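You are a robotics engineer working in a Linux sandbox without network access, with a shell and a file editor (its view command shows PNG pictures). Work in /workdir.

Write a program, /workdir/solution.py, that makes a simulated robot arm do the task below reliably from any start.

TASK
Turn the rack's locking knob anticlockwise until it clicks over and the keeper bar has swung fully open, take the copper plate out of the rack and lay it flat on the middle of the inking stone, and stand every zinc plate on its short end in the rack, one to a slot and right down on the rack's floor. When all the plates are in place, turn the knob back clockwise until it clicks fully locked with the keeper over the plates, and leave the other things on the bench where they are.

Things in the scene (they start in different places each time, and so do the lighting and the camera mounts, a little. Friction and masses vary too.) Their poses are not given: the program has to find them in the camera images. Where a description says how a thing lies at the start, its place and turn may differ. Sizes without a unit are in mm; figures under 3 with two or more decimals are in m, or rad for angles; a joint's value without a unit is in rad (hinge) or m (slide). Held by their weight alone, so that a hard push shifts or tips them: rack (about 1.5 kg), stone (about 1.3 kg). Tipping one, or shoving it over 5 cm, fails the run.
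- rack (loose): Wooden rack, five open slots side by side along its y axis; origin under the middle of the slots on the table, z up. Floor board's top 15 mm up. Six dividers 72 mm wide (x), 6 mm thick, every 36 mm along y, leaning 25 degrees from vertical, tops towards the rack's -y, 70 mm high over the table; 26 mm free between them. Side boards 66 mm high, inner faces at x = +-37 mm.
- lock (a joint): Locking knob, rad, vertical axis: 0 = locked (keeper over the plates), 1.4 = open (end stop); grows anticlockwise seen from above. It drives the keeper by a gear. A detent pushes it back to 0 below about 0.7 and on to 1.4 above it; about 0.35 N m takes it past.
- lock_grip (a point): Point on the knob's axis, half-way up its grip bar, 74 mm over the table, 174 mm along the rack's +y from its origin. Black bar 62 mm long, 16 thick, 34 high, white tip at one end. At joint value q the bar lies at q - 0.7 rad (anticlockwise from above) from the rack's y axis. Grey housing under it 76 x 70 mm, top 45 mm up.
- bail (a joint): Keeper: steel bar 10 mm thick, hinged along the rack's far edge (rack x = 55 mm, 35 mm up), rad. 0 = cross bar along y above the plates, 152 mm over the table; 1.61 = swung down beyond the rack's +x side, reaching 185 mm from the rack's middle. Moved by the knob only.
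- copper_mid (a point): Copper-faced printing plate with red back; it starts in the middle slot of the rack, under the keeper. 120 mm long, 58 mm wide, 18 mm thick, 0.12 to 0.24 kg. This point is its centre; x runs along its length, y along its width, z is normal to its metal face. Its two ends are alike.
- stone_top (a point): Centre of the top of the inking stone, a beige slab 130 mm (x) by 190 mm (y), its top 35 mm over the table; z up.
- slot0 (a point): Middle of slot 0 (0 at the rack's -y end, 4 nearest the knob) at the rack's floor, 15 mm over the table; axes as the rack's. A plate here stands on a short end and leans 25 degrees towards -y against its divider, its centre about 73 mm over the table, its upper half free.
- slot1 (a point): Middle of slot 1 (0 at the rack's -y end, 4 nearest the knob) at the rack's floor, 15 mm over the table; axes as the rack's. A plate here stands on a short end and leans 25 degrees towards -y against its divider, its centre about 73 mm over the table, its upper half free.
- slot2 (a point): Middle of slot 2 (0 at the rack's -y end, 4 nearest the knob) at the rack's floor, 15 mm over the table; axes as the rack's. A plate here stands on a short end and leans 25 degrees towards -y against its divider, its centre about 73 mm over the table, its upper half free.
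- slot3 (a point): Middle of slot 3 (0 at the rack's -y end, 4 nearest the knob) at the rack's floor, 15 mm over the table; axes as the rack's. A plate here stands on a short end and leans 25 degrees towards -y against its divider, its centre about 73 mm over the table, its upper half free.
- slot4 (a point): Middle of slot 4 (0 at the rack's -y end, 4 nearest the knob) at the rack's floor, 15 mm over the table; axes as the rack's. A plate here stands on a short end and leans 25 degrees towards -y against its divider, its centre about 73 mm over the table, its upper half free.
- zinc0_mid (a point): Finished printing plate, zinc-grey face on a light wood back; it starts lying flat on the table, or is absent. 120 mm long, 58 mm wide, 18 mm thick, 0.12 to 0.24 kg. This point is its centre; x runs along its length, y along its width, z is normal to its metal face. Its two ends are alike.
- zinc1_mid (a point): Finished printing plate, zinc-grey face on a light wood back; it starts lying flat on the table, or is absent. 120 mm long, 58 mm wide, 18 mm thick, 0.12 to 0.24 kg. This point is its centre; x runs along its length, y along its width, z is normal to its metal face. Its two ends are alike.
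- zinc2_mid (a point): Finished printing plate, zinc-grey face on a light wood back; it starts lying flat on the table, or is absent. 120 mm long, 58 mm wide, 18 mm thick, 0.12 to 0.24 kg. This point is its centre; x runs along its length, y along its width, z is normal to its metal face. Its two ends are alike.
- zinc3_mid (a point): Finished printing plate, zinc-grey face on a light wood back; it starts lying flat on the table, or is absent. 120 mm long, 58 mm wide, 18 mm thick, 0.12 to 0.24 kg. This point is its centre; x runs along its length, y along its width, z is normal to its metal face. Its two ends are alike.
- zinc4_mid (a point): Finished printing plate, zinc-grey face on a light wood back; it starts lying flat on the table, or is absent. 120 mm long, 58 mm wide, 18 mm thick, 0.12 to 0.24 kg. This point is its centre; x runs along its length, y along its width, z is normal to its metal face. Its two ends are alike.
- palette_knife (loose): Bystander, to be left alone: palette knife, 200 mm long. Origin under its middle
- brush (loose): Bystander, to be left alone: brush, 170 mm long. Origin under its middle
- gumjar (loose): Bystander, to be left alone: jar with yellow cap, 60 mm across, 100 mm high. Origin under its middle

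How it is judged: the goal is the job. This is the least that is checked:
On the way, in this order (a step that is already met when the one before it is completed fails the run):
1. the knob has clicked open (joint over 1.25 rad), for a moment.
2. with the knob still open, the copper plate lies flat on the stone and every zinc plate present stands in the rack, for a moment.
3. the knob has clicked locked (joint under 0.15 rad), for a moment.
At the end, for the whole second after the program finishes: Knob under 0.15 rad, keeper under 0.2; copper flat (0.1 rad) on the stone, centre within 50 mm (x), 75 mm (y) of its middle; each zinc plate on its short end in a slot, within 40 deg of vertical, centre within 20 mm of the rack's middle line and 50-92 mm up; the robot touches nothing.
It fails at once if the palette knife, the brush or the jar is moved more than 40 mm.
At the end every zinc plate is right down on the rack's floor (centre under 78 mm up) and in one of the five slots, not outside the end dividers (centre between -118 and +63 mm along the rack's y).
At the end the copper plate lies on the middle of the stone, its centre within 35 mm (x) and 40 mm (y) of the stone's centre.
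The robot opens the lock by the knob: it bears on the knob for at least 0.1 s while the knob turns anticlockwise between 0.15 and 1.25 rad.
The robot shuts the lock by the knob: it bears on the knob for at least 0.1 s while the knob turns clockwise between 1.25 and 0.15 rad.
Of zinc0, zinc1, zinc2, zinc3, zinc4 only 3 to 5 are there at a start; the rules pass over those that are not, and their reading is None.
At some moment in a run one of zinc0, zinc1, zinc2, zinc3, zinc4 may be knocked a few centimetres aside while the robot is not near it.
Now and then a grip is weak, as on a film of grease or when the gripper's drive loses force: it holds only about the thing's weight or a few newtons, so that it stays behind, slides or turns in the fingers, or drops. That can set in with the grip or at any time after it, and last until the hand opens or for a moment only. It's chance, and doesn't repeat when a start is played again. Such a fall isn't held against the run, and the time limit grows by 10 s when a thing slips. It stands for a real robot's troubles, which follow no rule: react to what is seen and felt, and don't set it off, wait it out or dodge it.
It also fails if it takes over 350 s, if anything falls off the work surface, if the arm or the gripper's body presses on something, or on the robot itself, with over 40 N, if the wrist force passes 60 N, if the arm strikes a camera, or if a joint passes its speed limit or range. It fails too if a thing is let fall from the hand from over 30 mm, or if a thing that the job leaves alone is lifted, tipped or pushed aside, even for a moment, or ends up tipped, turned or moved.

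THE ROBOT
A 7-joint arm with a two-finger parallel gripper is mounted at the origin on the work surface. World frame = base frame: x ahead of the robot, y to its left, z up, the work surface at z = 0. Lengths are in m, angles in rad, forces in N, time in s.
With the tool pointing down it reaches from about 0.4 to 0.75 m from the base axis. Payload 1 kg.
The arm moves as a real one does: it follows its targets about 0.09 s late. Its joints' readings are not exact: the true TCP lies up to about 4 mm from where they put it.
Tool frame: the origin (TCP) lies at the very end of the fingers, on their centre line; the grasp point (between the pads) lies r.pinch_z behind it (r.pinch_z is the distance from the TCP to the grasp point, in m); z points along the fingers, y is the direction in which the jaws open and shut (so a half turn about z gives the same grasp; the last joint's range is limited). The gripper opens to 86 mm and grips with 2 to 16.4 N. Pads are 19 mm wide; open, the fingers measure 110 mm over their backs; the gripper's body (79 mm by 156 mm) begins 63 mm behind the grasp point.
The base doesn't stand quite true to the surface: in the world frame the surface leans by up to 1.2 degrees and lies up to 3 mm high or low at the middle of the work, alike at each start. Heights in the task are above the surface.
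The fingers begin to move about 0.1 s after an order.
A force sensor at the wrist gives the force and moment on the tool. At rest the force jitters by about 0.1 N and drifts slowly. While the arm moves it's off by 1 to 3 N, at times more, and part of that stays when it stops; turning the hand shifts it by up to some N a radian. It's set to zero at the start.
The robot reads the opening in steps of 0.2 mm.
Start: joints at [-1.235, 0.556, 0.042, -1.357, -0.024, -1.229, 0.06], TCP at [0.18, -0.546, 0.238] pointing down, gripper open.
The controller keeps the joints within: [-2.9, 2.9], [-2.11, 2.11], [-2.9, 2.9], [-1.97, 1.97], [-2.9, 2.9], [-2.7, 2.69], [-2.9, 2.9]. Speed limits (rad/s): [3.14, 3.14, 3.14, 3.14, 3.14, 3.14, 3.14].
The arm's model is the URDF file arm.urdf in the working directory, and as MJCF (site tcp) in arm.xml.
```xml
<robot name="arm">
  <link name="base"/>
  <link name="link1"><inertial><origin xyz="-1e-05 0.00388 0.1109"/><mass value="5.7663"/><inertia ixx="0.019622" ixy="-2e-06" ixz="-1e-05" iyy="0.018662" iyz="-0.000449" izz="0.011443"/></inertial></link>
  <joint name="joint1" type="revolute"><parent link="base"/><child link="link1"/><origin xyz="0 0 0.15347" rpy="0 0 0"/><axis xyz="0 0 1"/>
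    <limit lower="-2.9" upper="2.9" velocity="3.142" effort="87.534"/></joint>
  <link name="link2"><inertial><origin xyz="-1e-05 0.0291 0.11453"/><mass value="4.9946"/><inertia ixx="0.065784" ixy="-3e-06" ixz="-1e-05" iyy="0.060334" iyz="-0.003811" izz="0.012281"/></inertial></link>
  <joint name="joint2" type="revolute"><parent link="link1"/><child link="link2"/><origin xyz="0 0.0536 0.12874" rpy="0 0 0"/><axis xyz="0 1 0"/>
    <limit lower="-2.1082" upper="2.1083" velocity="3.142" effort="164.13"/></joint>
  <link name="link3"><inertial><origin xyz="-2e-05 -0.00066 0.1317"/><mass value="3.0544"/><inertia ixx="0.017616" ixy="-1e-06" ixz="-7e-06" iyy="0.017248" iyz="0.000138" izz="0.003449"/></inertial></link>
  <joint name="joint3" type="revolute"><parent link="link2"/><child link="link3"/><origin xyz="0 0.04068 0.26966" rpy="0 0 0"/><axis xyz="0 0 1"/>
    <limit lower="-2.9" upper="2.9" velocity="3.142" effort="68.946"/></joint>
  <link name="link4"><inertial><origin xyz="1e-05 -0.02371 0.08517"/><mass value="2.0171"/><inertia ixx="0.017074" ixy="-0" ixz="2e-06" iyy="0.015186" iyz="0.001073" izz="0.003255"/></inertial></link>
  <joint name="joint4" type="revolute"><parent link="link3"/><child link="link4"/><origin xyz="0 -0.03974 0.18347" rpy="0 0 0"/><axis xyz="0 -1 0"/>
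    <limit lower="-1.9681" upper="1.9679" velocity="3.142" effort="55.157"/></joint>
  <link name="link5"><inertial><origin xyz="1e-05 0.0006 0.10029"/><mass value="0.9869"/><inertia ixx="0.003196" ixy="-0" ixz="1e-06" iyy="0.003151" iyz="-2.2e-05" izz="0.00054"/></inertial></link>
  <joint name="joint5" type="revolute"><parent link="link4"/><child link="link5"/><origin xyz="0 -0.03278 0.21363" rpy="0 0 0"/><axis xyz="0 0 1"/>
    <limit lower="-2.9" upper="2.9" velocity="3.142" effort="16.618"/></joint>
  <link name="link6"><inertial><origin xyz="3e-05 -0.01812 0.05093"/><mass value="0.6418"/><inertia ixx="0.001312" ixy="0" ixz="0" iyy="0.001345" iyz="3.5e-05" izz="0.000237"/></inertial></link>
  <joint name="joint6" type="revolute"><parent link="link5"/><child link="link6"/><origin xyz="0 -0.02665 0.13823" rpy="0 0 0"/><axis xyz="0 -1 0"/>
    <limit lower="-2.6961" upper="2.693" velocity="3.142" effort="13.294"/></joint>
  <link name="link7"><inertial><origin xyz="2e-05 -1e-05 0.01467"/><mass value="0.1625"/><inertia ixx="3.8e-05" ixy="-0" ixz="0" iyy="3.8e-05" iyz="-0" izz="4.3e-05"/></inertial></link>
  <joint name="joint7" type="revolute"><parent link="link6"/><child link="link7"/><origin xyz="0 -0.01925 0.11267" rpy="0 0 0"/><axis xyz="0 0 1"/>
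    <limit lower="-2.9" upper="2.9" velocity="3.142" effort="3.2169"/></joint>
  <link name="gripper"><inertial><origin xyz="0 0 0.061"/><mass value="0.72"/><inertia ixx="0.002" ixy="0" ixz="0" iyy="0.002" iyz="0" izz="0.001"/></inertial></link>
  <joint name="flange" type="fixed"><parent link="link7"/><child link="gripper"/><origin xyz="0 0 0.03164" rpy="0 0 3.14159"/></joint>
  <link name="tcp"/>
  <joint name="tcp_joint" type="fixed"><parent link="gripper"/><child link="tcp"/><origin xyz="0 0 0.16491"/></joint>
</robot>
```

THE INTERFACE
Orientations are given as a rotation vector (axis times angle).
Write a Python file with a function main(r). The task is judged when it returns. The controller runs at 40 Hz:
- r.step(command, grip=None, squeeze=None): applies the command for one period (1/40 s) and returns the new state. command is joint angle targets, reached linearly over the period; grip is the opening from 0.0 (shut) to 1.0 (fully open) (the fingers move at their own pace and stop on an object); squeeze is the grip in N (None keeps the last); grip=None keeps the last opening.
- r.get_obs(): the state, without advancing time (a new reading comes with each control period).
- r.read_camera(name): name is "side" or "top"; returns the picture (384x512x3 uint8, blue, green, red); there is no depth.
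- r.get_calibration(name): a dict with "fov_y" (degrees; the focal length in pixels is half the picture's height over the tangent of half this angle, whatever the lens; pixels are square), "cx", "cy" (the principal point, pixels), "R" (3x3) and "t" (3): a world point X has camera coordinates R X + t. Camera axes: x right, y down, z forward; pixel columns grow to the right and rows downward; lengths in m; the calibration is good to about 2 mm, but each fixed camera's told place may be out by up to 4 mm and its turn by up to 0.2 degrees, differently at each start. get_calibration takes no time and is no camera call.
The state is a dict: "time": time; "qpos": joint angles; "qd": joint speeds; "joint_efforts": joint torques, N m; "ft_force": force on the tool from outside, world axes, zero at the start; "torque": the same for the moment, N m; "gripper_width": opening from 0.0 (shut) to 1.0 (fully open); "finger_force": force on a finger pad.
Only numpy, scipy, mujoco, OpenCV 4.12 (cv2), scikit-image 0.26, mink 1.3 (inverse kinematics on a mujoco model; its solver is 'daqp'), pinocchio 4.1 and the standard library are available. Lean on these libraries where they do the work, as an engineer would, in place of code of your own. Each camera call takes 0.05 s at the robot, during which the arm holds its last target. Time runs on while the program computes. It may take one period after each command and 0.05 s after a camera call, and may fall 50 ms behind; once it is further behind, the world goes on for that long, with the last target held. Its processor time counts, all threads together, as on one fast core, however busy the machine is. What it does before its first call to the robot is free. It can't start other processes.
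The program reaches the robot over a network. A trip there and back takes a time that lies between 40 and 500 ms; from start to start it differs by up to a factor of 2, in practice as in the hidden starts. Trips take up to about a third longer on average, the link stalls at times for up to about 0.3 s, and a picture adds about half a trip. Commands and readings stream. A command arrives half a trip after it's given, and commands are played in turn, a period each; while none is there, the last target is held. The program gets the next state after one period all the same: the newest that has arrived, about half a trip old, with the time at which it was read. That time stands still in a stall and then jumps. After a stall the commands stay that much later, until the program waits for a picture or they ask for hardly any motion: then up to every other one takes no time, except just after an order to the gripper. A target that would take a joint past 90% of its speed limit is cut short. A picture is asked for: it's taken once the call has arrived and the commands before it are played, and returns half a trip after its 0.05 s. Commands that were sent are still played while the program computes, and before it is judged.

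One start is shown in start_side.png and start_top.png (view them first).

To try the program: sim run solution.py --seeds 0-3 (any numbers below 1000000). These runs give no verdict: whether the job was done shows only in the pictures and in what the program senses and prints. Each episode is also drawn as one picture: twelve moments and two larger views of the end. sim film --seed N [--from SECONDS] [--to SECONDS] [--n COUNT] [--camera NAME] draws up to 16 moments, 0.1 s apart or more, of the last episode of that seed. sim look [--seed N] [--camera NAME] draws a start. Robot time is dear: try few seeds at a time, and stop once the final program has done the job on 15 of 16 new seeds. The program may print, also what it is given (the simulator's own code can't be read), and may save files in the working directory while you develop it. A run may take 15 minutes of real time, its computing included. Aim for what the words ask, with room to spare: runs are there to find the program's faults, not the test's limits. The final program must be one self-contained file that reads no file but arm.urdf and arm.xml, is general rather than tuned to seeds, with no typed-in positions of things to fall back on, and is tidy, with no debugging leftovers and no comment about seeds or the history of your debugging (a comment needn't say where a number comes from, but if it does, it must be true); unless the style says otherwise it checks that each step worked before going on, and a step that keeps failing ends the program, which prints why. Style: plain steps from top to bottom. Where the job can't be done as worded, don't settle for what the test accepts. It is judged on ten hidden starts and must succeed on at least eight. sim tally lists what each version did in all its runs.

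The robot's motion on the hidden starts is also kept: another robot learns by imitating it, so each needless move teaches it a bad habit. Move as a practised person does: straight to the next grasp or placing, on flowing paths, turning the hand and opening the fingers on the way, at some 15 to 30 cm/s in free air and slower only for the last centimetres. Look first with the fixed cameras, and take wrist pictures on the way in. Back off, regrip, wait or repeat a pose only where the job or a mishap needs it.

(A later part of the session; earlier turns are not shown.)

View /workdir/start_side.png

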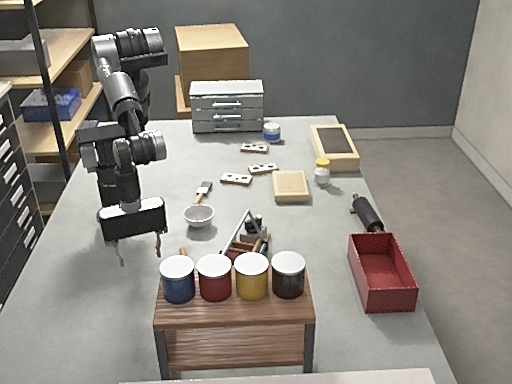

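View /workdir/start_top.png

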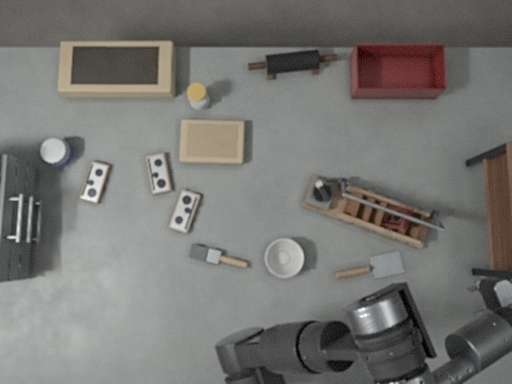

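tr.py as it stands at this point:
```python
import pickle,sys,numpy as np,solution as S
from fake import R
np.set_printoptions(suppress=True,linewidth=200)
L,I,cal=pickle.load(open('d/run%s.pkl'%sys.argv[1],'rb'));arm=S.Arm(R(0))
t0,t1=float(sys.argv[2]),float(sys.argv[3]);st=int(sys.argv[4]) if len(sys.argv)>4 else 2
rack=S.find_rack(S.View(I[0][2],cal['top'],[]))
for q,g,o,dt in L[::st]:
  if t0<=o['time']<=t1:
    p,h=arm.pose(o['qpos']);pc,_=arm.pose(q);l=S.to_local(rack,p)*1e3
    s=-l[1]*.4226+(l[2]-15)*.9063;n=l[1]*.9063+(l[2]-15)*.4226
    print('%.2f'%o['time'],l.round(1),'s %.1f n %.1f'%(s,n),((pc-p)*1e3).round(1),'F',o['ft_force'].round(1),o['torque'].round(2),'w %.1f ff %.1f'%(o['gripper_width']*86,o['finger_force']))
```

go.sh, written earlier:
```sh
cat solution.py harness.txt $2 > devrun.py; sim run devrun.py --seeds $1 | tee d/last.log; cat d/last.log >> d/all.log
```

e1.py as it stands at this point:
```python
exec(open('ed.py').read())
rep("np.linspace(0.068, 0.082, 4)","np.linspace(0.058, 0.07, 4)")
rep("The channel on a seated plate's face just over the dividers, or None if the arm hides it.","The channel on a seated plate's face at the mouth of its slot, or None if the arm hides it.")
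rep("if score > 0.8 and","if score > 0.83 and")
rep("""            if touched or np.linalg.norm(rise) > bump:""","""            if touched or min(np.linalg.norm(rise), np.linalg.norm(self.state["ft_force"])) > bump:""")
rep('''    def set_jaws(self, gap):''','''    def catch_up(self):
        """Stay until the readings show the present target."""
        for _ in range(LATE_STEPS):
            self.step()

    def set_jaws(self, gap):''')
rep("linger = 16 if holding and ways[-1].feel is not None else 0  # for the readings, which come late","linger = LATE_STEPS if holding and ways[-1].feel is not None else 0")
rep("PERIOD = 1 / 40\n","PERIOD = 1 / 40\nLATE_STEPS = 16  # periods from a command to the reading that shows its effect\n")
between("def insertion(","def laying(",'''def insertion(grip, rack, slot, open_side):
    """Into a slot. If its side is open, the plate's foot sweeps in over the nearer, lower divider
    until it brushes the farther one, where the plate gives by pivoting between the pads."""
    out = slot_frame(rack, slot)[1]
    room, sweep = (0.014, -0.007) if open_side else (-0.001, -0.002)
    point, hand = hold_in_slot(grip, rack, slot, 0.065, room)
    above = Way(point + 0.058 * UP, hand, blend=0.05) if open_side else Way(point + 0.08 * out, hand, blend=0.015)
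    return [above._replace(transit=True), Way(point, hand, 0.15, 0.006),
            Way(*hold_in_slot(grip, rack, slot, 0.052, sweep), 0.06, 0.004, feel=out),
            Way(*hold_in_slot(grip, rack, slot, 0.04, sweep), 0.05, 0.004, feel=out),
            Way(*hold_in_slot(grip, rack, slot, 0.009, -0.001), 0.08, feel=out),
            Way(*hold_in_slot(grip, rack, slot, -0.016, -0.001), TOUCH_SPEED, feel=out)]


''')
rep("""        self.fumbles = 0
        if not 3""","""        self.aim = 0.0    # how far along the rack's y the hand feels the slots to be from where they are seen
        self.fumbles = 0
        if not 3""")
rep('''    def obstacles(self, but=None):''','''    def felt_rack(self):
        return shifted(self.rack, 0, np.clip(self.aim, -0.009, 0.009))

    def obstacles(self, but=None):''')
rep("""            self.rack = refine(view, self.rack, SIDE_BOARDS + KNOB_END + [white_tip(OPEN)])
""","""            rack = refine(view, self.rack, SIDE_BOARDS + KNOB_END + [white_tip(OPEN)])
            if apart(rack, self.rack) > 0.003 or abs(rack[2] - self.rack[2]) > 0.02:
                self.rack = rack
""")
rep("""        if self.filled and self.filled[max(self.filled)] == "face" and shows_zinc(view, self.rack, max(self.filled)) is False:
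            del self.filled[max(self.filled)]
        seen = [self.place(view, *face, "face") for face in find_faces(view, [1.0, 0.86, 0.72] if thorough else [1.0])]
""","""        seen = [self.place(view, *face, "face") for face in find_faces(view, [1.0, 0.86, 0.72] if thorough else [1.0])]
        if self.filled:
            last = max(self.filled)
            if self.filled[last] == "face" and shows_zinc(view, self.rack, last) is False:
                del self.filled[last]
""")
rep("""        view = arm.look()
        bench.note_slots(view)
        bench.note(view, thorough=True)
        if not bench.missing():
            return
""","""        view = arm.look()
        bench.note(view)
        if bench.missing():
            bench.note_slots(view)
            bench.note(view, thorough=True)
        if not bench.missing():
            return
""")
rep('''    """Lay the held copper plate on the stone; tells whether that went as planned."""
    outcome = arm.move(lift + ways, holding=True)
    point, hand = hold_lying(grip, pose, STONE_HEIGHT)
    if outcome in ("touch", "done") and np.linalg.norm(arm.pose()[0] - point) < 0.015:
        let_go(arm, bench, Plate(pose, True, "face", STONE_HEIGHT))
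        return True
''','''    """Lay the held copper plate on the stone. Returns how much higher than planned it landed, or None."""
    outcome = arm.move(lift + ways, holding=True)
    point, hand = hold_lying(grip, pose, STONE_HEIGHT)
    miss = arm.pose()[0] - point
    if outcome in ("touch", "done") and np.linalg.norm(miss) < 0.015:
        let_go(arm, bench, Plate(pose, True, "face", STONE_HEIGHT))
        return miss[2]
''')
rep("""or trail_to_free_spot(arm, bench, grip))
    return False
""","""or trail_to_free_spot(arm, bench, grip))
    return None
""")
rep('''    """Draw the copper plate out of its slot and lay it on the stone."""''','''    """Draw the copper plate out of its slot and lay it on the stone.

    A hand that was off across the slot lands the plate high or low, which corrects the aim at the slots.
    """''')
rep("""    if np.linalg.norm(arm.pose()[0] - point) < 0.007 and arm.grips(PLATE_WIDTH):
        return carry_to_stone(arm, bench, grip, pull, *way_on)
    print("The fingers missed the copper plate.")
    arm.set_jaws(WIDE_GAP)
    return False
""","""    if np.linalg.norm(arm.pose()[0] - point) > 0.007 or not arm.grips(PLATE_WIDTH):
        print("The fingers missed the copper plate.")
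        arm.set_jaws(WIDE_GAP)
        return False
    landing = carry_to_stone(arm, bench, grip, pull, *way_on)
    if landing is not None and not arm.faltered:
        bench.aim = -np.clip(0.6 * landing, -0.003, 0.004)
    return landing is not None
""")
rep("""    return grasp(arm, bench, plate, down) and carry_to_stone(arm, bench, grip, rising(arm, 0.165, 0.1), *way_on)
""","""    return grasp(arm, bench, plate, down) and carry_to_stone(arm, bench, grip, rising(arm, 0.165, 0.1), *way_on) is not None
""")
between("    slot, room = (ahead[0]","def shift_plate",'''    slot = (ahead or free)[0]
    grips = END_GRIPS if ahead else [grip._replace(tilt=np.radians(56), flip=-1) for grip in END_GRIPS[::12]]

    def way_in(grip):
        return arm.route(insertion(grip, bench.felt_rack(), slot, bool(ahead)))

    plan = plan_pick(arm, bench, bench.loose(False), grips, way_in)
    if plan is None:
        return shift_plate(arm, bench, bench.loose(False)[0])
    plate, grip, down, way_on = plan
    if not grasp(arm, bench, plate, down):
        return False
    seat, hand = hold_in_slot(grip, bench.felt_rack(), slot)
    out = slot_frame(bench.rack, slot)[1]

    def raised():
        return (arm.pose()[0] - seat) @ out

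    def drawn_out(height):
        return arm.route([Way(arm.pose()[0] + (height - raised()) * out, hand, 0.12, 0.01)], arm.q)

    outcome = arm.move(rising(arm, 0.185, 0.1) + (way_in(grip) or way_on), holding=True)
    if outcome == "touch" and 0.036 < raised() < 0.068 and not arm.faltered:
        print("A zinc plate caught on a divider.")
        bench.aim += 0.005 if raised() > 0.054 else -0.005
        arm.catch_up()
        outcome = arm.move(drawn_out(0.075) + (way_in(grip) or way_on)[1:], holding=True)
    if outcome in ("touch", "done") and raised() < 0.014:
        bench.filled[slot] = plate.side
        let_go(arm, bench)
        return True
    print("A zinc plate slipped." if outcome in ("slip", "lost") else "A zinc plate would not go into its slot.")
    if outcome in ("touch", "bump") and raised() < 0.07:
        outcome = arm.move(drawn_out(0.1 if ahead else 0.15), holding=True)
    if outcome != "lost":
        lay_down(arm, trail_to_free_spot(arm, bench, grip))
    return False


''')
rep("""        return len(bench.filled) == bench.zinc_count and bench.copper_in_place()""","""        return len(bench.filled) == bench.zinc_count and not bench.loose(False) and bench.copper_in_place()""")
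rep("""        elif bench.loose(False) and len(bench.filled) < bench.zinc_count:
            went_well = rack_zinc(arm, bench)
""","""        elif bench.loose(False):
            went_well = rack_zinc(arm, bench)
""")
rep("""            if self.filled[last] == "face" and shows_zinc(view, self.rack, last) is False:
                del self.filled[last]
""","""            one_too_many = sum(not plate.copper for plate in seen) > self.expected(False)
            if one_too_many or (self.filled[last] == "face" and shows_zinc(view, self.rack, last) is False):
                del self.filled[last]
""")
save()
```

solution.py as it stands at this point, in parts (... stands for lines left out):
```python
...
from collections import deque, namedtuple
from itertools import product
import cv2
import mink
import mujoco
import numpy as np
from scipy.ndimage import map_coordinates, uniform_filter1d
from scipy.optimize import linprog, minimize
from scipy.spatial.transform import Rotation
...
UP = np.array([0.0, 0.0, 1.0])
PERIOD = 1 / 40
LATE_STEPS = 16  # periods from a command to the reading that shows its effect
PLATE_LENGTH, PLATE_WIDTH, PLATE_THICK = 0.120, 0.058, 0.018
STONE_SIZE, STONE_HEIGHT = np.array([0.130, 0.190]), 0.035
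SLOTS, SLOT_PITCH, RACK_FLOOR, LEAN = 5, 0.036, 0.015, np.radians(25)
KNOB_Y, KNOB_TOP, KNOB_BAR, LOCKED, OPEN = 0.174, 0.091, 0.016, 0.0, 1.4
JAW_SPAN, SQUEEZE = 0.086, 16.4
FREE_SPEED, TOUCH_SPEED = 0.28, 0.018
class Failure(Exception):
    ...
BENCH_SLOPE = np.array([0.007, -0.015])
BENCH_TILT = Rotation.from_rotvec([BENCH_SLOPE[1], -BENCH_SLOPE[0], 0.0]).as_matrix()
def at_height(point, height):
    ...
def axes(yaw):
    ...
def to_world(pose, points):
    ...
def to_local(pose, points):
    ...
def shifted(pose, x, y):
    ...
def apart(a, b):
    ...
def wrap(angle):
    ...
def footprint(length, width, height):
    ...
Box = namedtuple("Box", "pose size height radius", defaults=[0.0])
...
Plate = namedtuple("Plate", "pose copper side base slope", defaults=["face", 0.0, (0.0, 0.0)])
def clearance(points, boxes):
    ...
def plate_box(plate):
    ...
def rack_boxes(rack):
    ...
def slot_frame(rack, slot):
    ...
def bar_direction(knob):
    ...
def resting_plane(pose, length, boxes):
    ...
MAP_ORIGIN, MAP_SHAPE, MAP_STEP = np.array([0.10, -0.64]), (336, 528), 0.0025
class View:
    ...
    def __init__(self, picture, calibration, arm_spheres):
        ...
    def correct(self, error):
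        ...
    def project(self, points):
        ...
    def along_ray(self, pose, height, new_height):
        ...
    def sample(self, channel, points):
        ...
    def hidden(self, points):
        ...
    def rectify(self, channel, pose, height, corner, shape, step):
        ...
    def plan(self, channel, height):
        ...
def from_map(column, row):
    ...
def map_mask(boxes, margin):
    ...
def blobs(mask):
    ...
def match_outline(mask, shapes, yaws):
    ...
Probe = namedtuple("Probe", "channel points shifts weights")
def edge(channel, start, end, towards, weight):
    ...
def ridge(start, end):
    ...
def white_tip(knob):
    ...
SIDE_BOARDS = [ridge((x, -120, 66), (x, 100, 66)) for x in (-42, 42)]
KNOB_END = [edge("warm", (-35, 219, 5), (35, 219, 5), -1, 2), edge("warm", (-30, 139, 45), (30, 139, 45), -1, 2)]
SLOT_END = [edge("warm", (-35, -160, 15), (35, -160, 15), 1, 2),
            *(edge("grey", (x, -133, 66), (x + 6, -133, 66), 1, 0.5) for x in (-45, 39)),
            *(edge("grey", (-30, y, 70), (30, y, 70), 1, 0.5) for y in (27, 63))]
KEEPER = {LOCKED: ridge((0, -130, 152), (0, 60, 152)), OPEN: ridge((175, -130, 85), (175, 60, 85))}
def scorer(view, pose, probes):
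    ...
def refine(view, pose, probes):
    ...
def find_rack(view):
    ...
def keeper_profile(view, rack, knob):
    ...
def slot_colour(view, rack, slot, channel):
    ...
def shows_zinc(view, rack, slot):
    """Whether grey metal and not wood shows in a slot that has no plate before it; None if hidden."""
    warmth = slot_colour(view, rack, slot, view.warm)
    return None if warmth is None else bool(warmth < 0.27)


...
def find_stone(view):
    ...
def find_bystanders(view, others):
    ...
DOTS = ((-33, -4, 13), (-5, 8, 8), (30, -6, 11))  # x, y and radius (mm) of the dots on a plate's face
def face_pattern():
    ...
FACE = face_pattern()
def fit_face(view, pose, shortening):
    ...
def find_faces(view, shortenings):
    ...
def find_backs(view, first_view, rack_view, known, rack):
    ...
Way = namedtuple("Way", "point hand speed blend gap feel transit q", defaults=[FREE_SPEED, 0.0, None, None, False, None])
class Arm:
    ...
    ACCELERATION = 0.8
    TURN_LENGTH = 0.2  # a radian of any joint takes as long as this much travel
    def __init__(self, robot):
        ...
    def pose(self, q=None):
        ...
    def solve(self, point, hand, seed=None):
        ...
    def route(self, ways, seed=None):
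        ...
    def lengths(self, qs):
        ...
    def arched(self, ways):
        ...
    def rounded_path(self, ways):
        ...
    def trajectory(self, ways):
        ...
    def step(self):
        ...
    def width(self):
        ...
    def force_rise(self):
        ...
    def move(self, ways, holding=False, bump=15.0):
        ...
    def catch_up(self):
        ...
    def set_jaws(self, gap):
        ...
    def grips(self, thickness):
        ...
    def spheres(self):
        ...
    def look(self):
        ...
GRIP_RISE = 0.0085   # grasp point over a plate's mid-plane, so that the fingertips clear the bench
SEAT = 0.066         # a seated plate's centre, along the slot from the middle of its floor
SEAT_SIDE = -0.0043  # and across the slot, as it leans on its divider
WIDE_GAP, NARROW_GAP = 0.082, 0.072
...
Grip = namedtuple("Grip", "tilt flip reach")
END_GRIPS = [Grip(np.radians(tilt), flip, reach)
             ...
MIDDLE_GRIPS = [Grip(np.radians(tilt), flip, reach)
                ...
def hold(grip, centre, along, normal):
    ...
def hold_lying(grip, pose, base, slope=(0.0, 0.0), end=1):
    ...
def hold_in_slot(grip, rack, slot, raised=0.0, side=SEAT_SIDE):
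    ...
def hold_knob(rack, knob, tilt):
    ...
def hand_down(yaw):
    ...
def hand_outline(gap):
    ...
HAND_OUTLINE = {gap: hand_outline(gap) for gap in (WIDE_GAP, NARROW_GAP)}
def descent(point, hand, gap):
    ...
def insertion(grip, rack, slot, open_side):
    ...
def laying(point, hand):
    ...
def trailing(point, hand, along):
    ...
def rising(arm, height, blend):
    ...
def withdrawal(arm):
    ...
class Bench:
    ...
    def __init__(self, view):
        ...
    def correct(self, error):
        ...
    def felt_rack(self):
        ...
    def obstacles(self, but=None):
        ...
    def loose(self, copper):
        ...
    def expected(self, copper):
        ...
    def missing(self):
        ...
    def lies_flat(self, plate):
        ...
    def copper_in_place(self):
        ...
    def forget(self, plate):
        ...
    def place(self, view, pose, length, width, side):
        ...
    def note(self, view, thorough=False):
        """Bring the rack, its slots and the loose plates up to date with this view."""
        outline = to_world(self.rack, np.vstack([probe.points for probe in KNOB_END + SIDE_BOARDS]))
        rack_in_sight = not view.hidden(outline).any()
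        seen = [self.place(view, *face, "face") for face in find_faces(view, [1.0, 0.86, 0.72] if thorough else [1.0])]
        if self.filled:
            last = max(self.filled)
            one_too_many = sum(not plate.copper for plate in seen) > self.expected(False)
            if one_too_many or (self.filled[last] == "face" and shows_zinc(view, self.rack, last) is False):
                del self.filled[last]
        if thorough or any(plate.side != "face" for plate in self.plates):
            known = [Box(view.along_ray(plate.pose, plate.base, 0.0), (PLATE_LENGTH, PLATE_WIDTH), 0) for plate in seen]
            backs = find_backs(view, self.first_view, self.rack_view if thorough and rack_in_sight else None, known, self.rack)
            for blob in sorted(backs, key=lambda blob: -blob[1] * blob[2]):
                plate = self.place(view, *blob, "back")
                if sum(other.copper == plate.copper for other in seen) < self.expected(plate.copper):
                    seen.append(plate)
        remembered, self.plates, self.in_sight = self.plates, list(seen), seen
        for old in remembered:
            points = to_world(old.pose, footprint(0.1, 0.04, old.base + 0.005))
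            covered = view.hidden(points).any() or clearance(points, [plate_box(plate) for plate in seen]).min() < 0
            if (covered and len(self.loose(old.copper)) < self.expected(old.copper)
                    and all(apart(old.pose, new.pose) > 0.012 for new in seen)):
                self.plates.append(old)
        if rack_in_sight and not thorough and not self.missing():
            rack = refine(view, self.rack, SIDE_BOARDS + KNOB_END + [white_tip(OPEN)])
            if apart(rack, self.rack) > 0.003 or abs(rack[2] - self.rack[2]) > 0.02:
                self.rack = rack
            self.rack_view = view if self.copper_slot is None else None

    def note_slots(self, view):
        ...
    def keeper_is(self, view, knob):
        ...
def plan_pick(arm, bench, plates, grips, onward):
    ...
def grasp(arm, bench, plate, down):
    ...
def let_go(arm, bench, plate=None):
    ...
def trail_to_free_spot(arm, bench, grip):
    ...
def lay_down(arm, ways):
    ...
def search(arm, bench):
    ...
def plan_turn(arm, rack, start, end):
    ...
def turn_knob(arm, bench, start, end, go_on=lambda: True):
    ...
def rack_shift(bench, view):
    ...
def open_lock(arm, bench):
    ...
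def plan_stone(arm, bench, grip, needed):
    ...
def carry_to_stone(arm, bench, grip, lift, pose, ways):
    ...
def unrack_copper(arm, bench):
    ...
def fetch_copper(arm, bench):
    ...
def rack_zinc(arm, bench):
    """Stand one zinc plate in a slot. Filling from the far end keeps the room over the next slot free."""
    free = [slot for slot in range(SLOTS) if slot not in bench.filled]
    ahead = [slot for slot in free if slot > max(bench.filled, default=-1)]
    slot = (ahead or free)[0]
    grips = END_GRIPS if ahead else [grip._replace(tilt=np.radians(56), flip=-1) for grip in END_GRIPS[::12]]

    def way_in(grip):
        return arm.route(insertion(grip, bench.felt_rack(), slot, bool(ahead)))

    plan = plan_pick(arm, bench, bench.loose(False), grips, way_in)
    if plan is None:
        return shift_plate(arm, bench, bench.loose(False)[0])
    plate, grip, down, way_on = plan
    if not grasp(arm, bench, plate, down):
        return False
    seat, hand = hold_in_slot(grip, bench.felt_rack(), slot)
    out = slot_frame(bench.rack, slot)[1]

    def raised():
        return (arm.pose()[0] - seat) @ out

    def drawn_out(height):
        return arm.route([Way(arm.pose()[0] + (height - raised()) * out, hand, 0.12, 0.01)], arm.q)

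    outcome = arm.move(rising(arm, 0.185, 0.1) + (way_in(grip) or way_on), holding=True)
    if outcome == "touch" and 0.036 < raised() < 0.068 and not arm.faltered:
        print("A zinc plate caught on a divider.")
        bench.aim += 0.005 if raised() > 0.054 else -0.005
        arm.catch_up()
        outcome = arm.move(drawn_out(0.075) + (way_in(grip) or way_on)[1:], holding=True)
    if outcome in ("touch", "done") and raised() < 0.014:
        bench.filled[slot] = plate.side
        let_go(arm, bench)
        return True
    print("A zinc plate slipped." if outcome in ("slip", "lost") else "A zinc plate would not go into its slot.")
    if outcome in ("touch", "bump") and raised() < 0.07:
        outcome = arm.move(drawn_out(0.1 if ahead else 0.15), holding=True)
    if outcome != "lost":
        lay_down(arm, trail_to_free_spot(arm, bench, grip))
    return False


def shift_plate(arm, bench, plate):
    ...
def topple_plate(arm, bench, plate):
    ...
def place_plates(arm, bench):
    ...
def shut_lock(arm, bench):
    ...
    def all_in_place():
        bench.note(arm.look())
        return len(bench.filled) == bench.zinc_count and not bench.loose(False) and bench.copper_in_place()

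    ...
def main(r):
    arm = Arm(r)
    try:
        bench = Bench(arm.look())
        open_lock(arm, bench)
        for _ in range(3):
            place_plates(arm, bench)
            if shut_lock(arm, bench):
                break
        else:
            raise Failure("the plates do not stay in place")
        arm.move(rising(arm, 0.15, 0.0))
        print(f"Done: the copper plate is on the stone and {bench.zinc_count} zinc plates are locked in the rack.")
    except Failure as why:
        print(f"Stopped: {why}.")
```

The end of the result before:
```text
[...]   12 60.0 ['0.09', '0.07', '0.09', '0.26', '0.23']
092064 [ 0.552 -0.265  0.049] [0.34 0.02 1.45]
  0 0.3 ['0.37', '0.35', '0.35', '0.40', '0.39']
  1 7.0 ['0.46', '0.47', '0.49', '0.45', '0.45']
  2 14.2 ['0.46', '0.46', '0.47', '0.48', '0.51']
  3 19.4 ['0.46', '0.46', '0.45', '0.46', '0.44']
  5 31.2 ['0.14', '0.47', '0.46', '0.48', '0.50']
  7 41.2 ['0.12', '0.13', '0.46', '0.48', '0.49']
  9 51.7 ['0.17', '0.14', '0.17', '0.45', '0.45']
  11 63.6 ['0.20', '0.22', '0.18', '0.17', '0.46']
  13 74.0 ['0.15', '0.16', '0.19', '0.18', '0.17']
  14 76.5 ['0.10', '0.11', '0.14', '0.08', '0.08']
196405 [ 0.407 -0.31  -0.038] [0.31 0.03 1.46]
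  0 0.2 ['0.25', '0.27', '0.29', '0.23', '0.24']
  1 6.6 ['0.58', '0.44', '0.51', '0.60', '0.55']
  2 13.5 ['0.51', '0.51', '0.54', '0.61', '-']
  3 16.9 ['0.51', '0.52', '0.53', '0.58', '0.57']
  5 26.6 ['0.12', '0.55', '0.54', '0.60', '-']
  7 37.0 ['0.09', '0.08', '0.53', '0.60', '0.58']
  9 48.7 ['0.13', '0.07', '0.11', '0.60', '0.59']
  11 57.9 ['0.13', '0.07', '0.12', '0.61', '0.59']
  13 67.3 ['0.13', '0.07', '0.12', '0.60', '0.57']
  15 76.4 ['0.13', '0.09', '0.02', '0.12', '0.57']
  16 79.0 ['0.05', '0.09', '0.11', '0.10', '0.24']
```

```bash
cd /workdir && cat > e2.py <<'E'
exec(open('ed.py').read())
rep("""        if self.filled:
            last = max(self.filled)
            one_too_many = sum(not plate.copper for plate in seen) > self.expected(False)
            if one_too_many or (self.filled[last] == "face" and shows_zinc(view, self.rack, last) is False):
                del self.filled[last]
""","""        if self.filled and self.filled[max(self.filled)] == "face" and shows_zinc(view, self.rack, max(self.filled)) is False:
            del self.filled[max(self.filled)]
""")
rep("len(bench.filled) == bench.zinc_count and not","len(bench.filled) >= bench.zinc_count and not")
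rep("warmth < 0.27","warmth < 0.3")
rep("""    slot = (ahead or free)[0]
""","""    if not free:
        raise Failure("there is no slot left for a plate")
    slot = (ahead or free)[0]
""")
rep("and {bench.zinc_count} zinc plates are locked","and {len(bench.filled)} zinc plates are locked")
save()
E
python e2.py; sed -i "s/_log('opened', arm.camera_error \* 1e3)/_log('opened', arm.camera_error * 1e3)/; s/_log('pick', p\[0\],/_log('pick', 'aim %.1f' % (bench.aim * 1e3), p[0],/" harness.txt; grep -n "^seed" d/all.log | head -8; sed -n 1,40p d/all.log | cut -c1-160; sh go.sh 1 | sed 's/np.float64//g'
```

```text
1:seed 0: ran (65.34 s, 0.55 s of it while the program computed)
35:seed 2: ran (60.95 s, 0.61 s of it while the program computed)
69:seed 0 drawn, picture: /workdir/pics/film_17_0.png
70:seed 2 drawn, picture: /workdir/pics/film_17_2.png
72:seed 0: ran (51.84 s, 0.67 s of it while the program computed)
100:seed 1: stopped at 9.19 s: the arm or the gripper's body pressed on something with over 40 N (gripper body/arm wrist3 on bail_c1) (9.19 s, 0.16 s of it while the program computed)
110:seed 5: ran (73.88 s, 0.98 s of it while the program computed)
146:seed 6: ran (47.82 s, 0.78 s of it while the program computed)
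seed 0: ran (65.34 s, 0.55 s of it while the program computed)
  peaks (forces smoothed over 0.04 s; joint_speed as a share of its limit): {'wrist_N': 31.67, 'joint_speed': 0.45}
  printed:
    key 026373
    0.0 [ 0.4098 -0.3534  0.0219] [ 0.5612  0.1312 -0.0873] 3
    3.6 knob done
    4.2 closed 0.016 16.3736 [ 1.3758 -1.3412 -0.6503]
    7.0 turn done
    7.2 keeper [-0.03, 0.25]
    10.2 Grip(tilt=np.float64(0.6981317007977318), flip=1) done
    10.8 closed 0.0579 16.3976 [-1.135  -0.4768  1.1682]
    10.8 at [0.0004 0.0007 0.0002]
    15.0 lay touch
    15.0 contact [1.1986 0.6874 5.6411]
    15.1 faces 2
    18.2 plate [ 0.575  -0.0715 -1.5261] Grip(tilt=np.float64(0.6981317007977318), flip=1) 0.0168 done
    18.8 closed 0.0581 16.3561 [-0.0527 -0.159   0.0733]
    18.8 rack moved [ -0.3703   2.7052 -27.6023]
    26.2 insert touch -2.898 1.3421 [-0.2225 -2.0671  6.1352]
    26.3 faces 3
    32.0 plate [0.4882 0.4205 1.655 ] Grip(tilt=np.float64(0.6981317007977318), flip=1) 0.0665 done
    32.6 closed 0.0581 16.3786 [-0.0565 -0.0871  0.0236]
    32.6 rack moved [ -0.3552   0.3422 -24.4913]
    40.3 insert bump 57.8644 -2.2895 [-1.2013 -6.9901 21.1348]
    40.4 faces 2
    46.0 plate [ 0.2851  0.3325 -2.556 ] Grip(tilt=np.float64(0.6981317007977318), flip=1) 0.068 done
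    46.6 closed 0.0581 16.3935 [ 0.2231 -0.1346 -0.213 ]
    46.6 rack moved [ -0.3614   0.3733 -24.2182]
    55.3 insert touch 2.5949 1.4158 [ 0.1261 -1.9499  7.0777]
    55.4 faces 1
    58.8 knob done
    59.4 closed 0.016 16.3987 [-0.021  -0.2844  0.2497]
    62.1 turn done
    62.3 keeper [1.02, -0.01]
seed 2: ran (60.95 s, 0.61 s of it while the program computed)
  peaks (forces smoothed over 0.04 s; joint_speed as a share of its limit): {'wrist_N': 15.13, 'joint_speed': 0.44}
  printed:
    key 082599
    0.0 [ 0.5201 -0.3196 -0.3098] [ 0.7062 -0.0138 -0.0873] 3
    4.0 knob done
seed 1: ran (52.92 s, 1.12 s of it while the program computed)
  peaks (forces smoothed over 0.04 s; joint_speed as a share of its limit): {'wrist_N': 18.98, 'joint_speed': 0.58}
  printed:
    key 233629
    0.0 start [ 0.4369 -0.3207  0.0103] [0.5863 0.1662 0.0873] 3
    6.3 opened [-1.7408  2.6654  0.    ]
    8.8   unrack_copper done to end 0.0 
    13.5   carry_to_stone touch to end 19.8 
    13.6 pick aim -3.4 P([ 0.45   0.272 -1.841] Zn face 0.000 [0. 0.]) 40 1 0.023 0.082 room 0.018
    16.5   note P([0.585 0.169 1.668] Cu face 0.035 [-0. -0.]) n 4 filled {} missing False cu None rack [0. 0. 0.]
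    23.1   rack_zinc touch to end 12.1 
    23.2 pick aim -3.4 P([ 0.288  0.364 -1.051] Zn face 0.000 [0. 0.]) 40 1 0.023 0.082 room 0.032
    35.4   rack_zinc touch to end 8.7 
    35.5 pick aim -3.4 P([ 0.469  0.012 -0.173] Zn face 0.000 [0. 0.]) 32 1 0.023 0.082 room 0.011
    44.5   rack_zinc touch to end 13.0 
    51.4   main done to end 0.0 
    Done: the copper plate is on the stone and 3 zinc plates are locked in the rack.
seed 1 drawn, picture: /workdir/pics/film_26_1.png
1 run
```

View /workdir/pics/film_26_1.png

```bash
cd /workdir && python tr.py 233629 42.2 44.6 3
```

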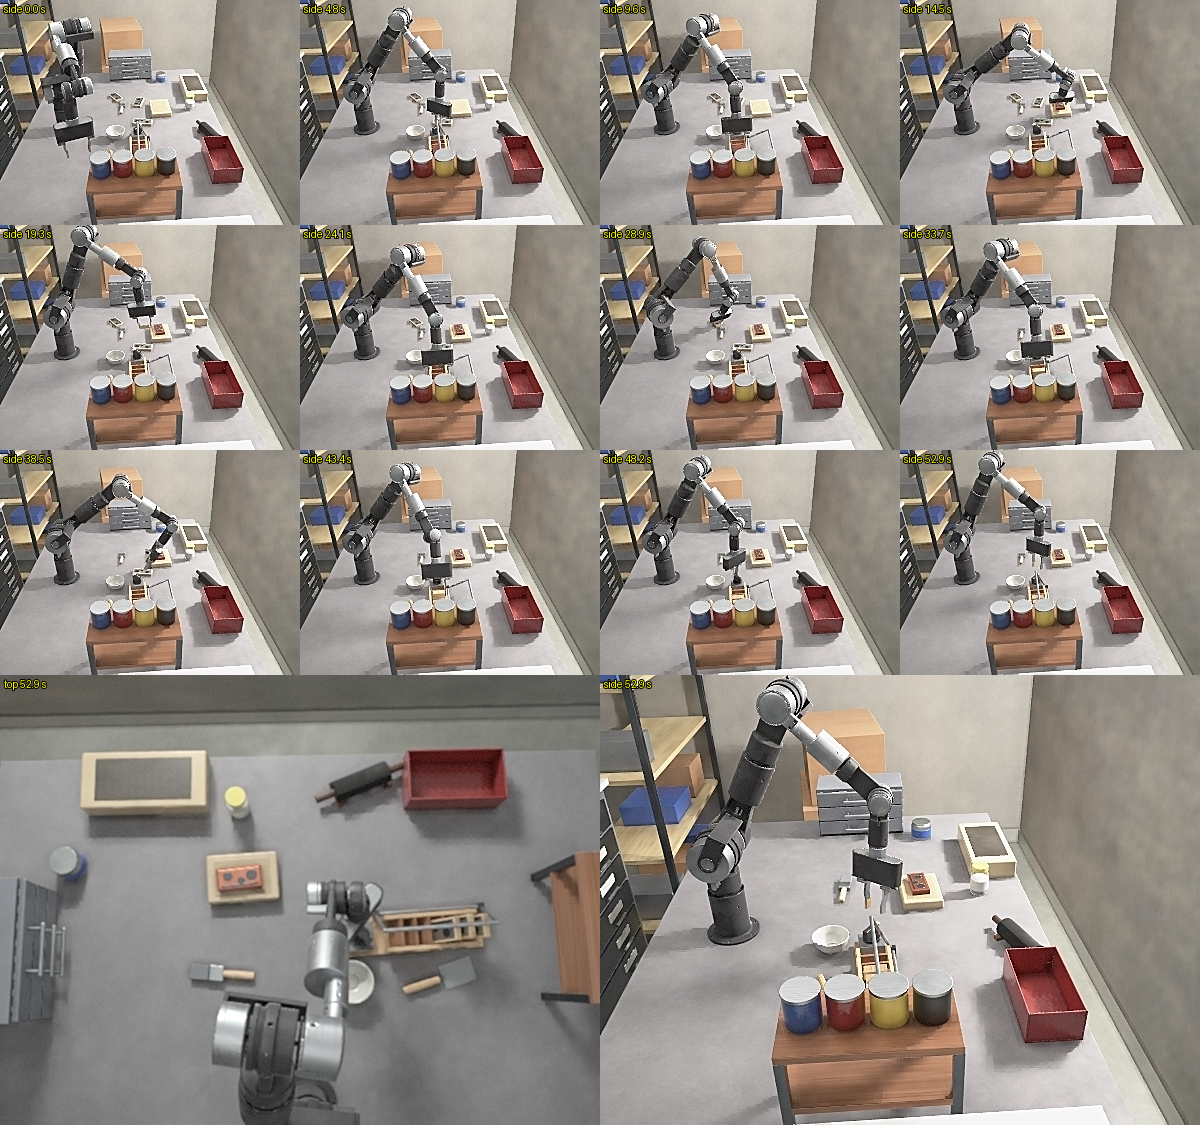

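```text
42.27 [  6.2 -40.  208.4] s 192.2 n 45.5 [ -4.5 -11.1 -48.1] F [-1.2  1.2  0.9] [ 0.5   0.09 -0.06] w 58.1 ff 16.4
42.34 [  6.6 -43.2 200.5] s 186.4 n 39.3 [ -4.9 -10.2 -44. ] F [0.4 1.1 1.2] [ 0.46 -0.04  0.02] w 58.1 ff 16.4
42.42 [  4.  -44.9 188.5] s 176.3 n 32.6 [ -2.3 -10.8 -35.8] F [-1.8  1.  -0.2] [ 0.51  0.07 -0.05] w 58.1 ff 16.4
42.48 [  2.7 -45.2 179.8] s 168.5 n 28.7 [ -1.  -12.9 -30.8] F [-0.8  0.2 -0.4] [ 0.52  0.09 -0.06] w 58.1 ff 16.4
42.57 [  3.6 -44.7 169. ] s 158.4 n 24.6 [ -2.  -15.2 -23.8] F [-1.   2.6 -0. ] [ 0.62  0.03 -0.02] w 58.1 ff 16.4
42.63 [  4.  -46.6 164.1] s 154.9 n 20.8 [ -2.4 -13.5 -22.8] F [-0.6  1.2  0.1] [0.57 0.01 0.  ] w 58.1 ff 16.4
42.71 [  2.5 -50.2 159.7] s 152.3 n 15.6 [ -1.   -8.6 -21.9] F [-0.9  1.2  0.8] [ 0.5   0.03 -0.01] w 58.1 ff 16.4
42.79 [  0.8 -53.3 154.1] s 148.6 n 10.5 [  0.6  -3.8 -19.8] F [-1.1  1.  -0.1] [ 0.52  0.05 -0.03] w 58.1 ff 16.4
42.87 [  0.5 -55.4 149.3] s 145.1 n 6.6 [  0.9   0.6 -18.9] F [-0.7  1.  -0.3] [ 0.54  0.   -0.01] w 58.1 ff 16.4
42.93 [ -0.5 -57.3 145.1] s 142.1 n 3.0 [  1.7   5.8 -19.6] F [-1.   1.2 -0.3] [ 0.54  0.02 -0.01] w 58.1 ff 16.4
43.02 [ -1.6 -59.4 140.8] s 139.1 n -0.7 [  2.7  11.3 -20.2] F [-1.6  0.5  0. ] [ 0.5   0.07 -0.05] w 58.1 ff 16.4
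43.08 [ -0.1 -59.2 138.3] s 136.8 n -1.6 [  1.1  14.6 -22.7] F [-1.2  0.5 -0. ] [ 0.51  0.06 -0.03] w 58.1 ff 16.4
43.17 [  3.3 -57.5 135.8] s 133.7 n -1.1 [ -2.3  16.3 -24.8] F [-1.1  1.5  0.4] [ 0.53  0.01 -0.  ] w 58.1 ff 16.4
43.23 [  4.7 -56.2 133.5] s 131.1 n -0.9 [ -3.7  17.6 -25.9] F [-0.8  1.1  0.5] [ 0.5  -0.02  0.01] w 58.1 ff 16.4
43.32 [  3.8 -53.5 128.7] s 125.6 n -0.5 [ -2.9  16.1 -22.8] F [-1.3  0.9  0.3] [ 0.48  0.05 -0.02] w 58.1 ff 16.4
43.38 [  3.1 -50.3 124.1] s 120.1 n 0.5 [ -2.3  13.5 -19.4] F [-1.3  0.9  0.8] [ 0.53  0.05 -0.03] w 58.1 ff 16.4
43.46 [  2.8 -45.5 117.8] s 112.4 n 2.2 [ -2.1   9.3 -14.3] F [-1.5  1.6 -0. ] [ 0.55  0.03 -0.02] w 58.1 ff 16.4
43.53 [  2.6 -41.8 112.9] s 106.3 n 3.5 [ -2.    6.2 -10.5] F [-2.   1.5  0.2] [ 0.54  0.03 -0.02] w 58.1 ff 16.4
43.62 [  2.6 -37.7 108. ] s 100.2 n 5.1 [-2.1  2.8 -6.8] F [-1.   1.4  0. ] [ 0.57  0.03 -0.02] w 58.1 ff 16.4
43.69 [  2.5 -36.  105.7] s 97.4 n 5.7 [-2.   1.6 -5.7] F [-0.9  1.  -0.3] [ 0.52  0.02 -0.02] w 58.1 ff 16.3
43.76 [  1.8 -36.3 105.2] s 97.1 n 5.2 [-1.4  2.5 -6.4] F [-1.   1.1  0.6] [ 0.52  0.02 -0.01] w 58.1 ff 16.4
43.83 [  0.8 -36.3 104.3] s 96.3 n 4.8 [-0.4  3.1 -6.7] F [-0.9  1.3  0.2] [ 0.51  0.05 -0.03] w 58.1 ff 16.4
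43.90 [  0.7 -35.9 103.2] s 95.1 n 4.8 [-0.4  3.1 -6.7] F [-0.9  0.8  0.1] [ 0.52  0.03 -0.01] w 58.1 ff 16.4
43.98 [  0.5 -35.  101.6] s 93.3 n 4.9 [-0.2  2.8 -6.2] F [-0.9  1.4  0.2] [ 0.53  0.03 -0.01] w 58.1 ff 16.4
44.05 [  0.1 -34.5 100.4] s 92.0 n 4.9 [ 0.2  2.8 -6.1] F [-1.1  1.3  0.4] [ 0.53  0.03 -0.02] w 58.1 ff 16.4
44.12 [ -0.3 -33.9  99.1] s 90.6 n 4.8 [ 0.5  2.7 -5.8] F [-0.8  1.2  0.2] [ 0.52  0.03 -0.03] w 58.1 ff 16.4
44.22 [ -0.5 -33.   97.5] s 88.7 n 4.9 [ 0.8  2.3 -5.3] F [-0.9  1.   0.2] [ 0.53  0.03 -0.02] w 58.1 ff 16.4
44.27 [ -0.7 -32.5  96.5] s 87.6 n 5.0 [ 0.9  2.3 -5.3] F [-1.2  1.3  0.1] [ 0.54  0.02 -0.02] w 58.1 ff 16.4
44.37 [ -0.8 -32.6  96. ] s 87.2 n 4.7 [ 1.1  2.8 -5.7] F [-0.7  0.9  3.1] [ 0.2  -0.1  -0.01] w 58.1 ff 16.3
44.43 [ -0.9 -32.8  95.8] s 87.1 n 4.4 [ 1.3  3.4 -6.5] F [-0.7  0.7  5.6] [-0.07 -0.16 -0.01] w 58.1 ff 16.3
44.52 [ -0.9 -33.1  95.6] s 87.0 n 4.0 [ 0.3  1.2 -1.5] F [-1.2  0.5  8.3] [-0.33 -0.08 -0.05] w 58.1 ff 16.3
44.59 [ -1.  -33.4  95.3] s 86.9 n 3.6 [0.1 0.7 0.4] F [-1.2  0.1  9.9] [-0.5  -0.04 -0.08] w 58.1 ff 16.3
```

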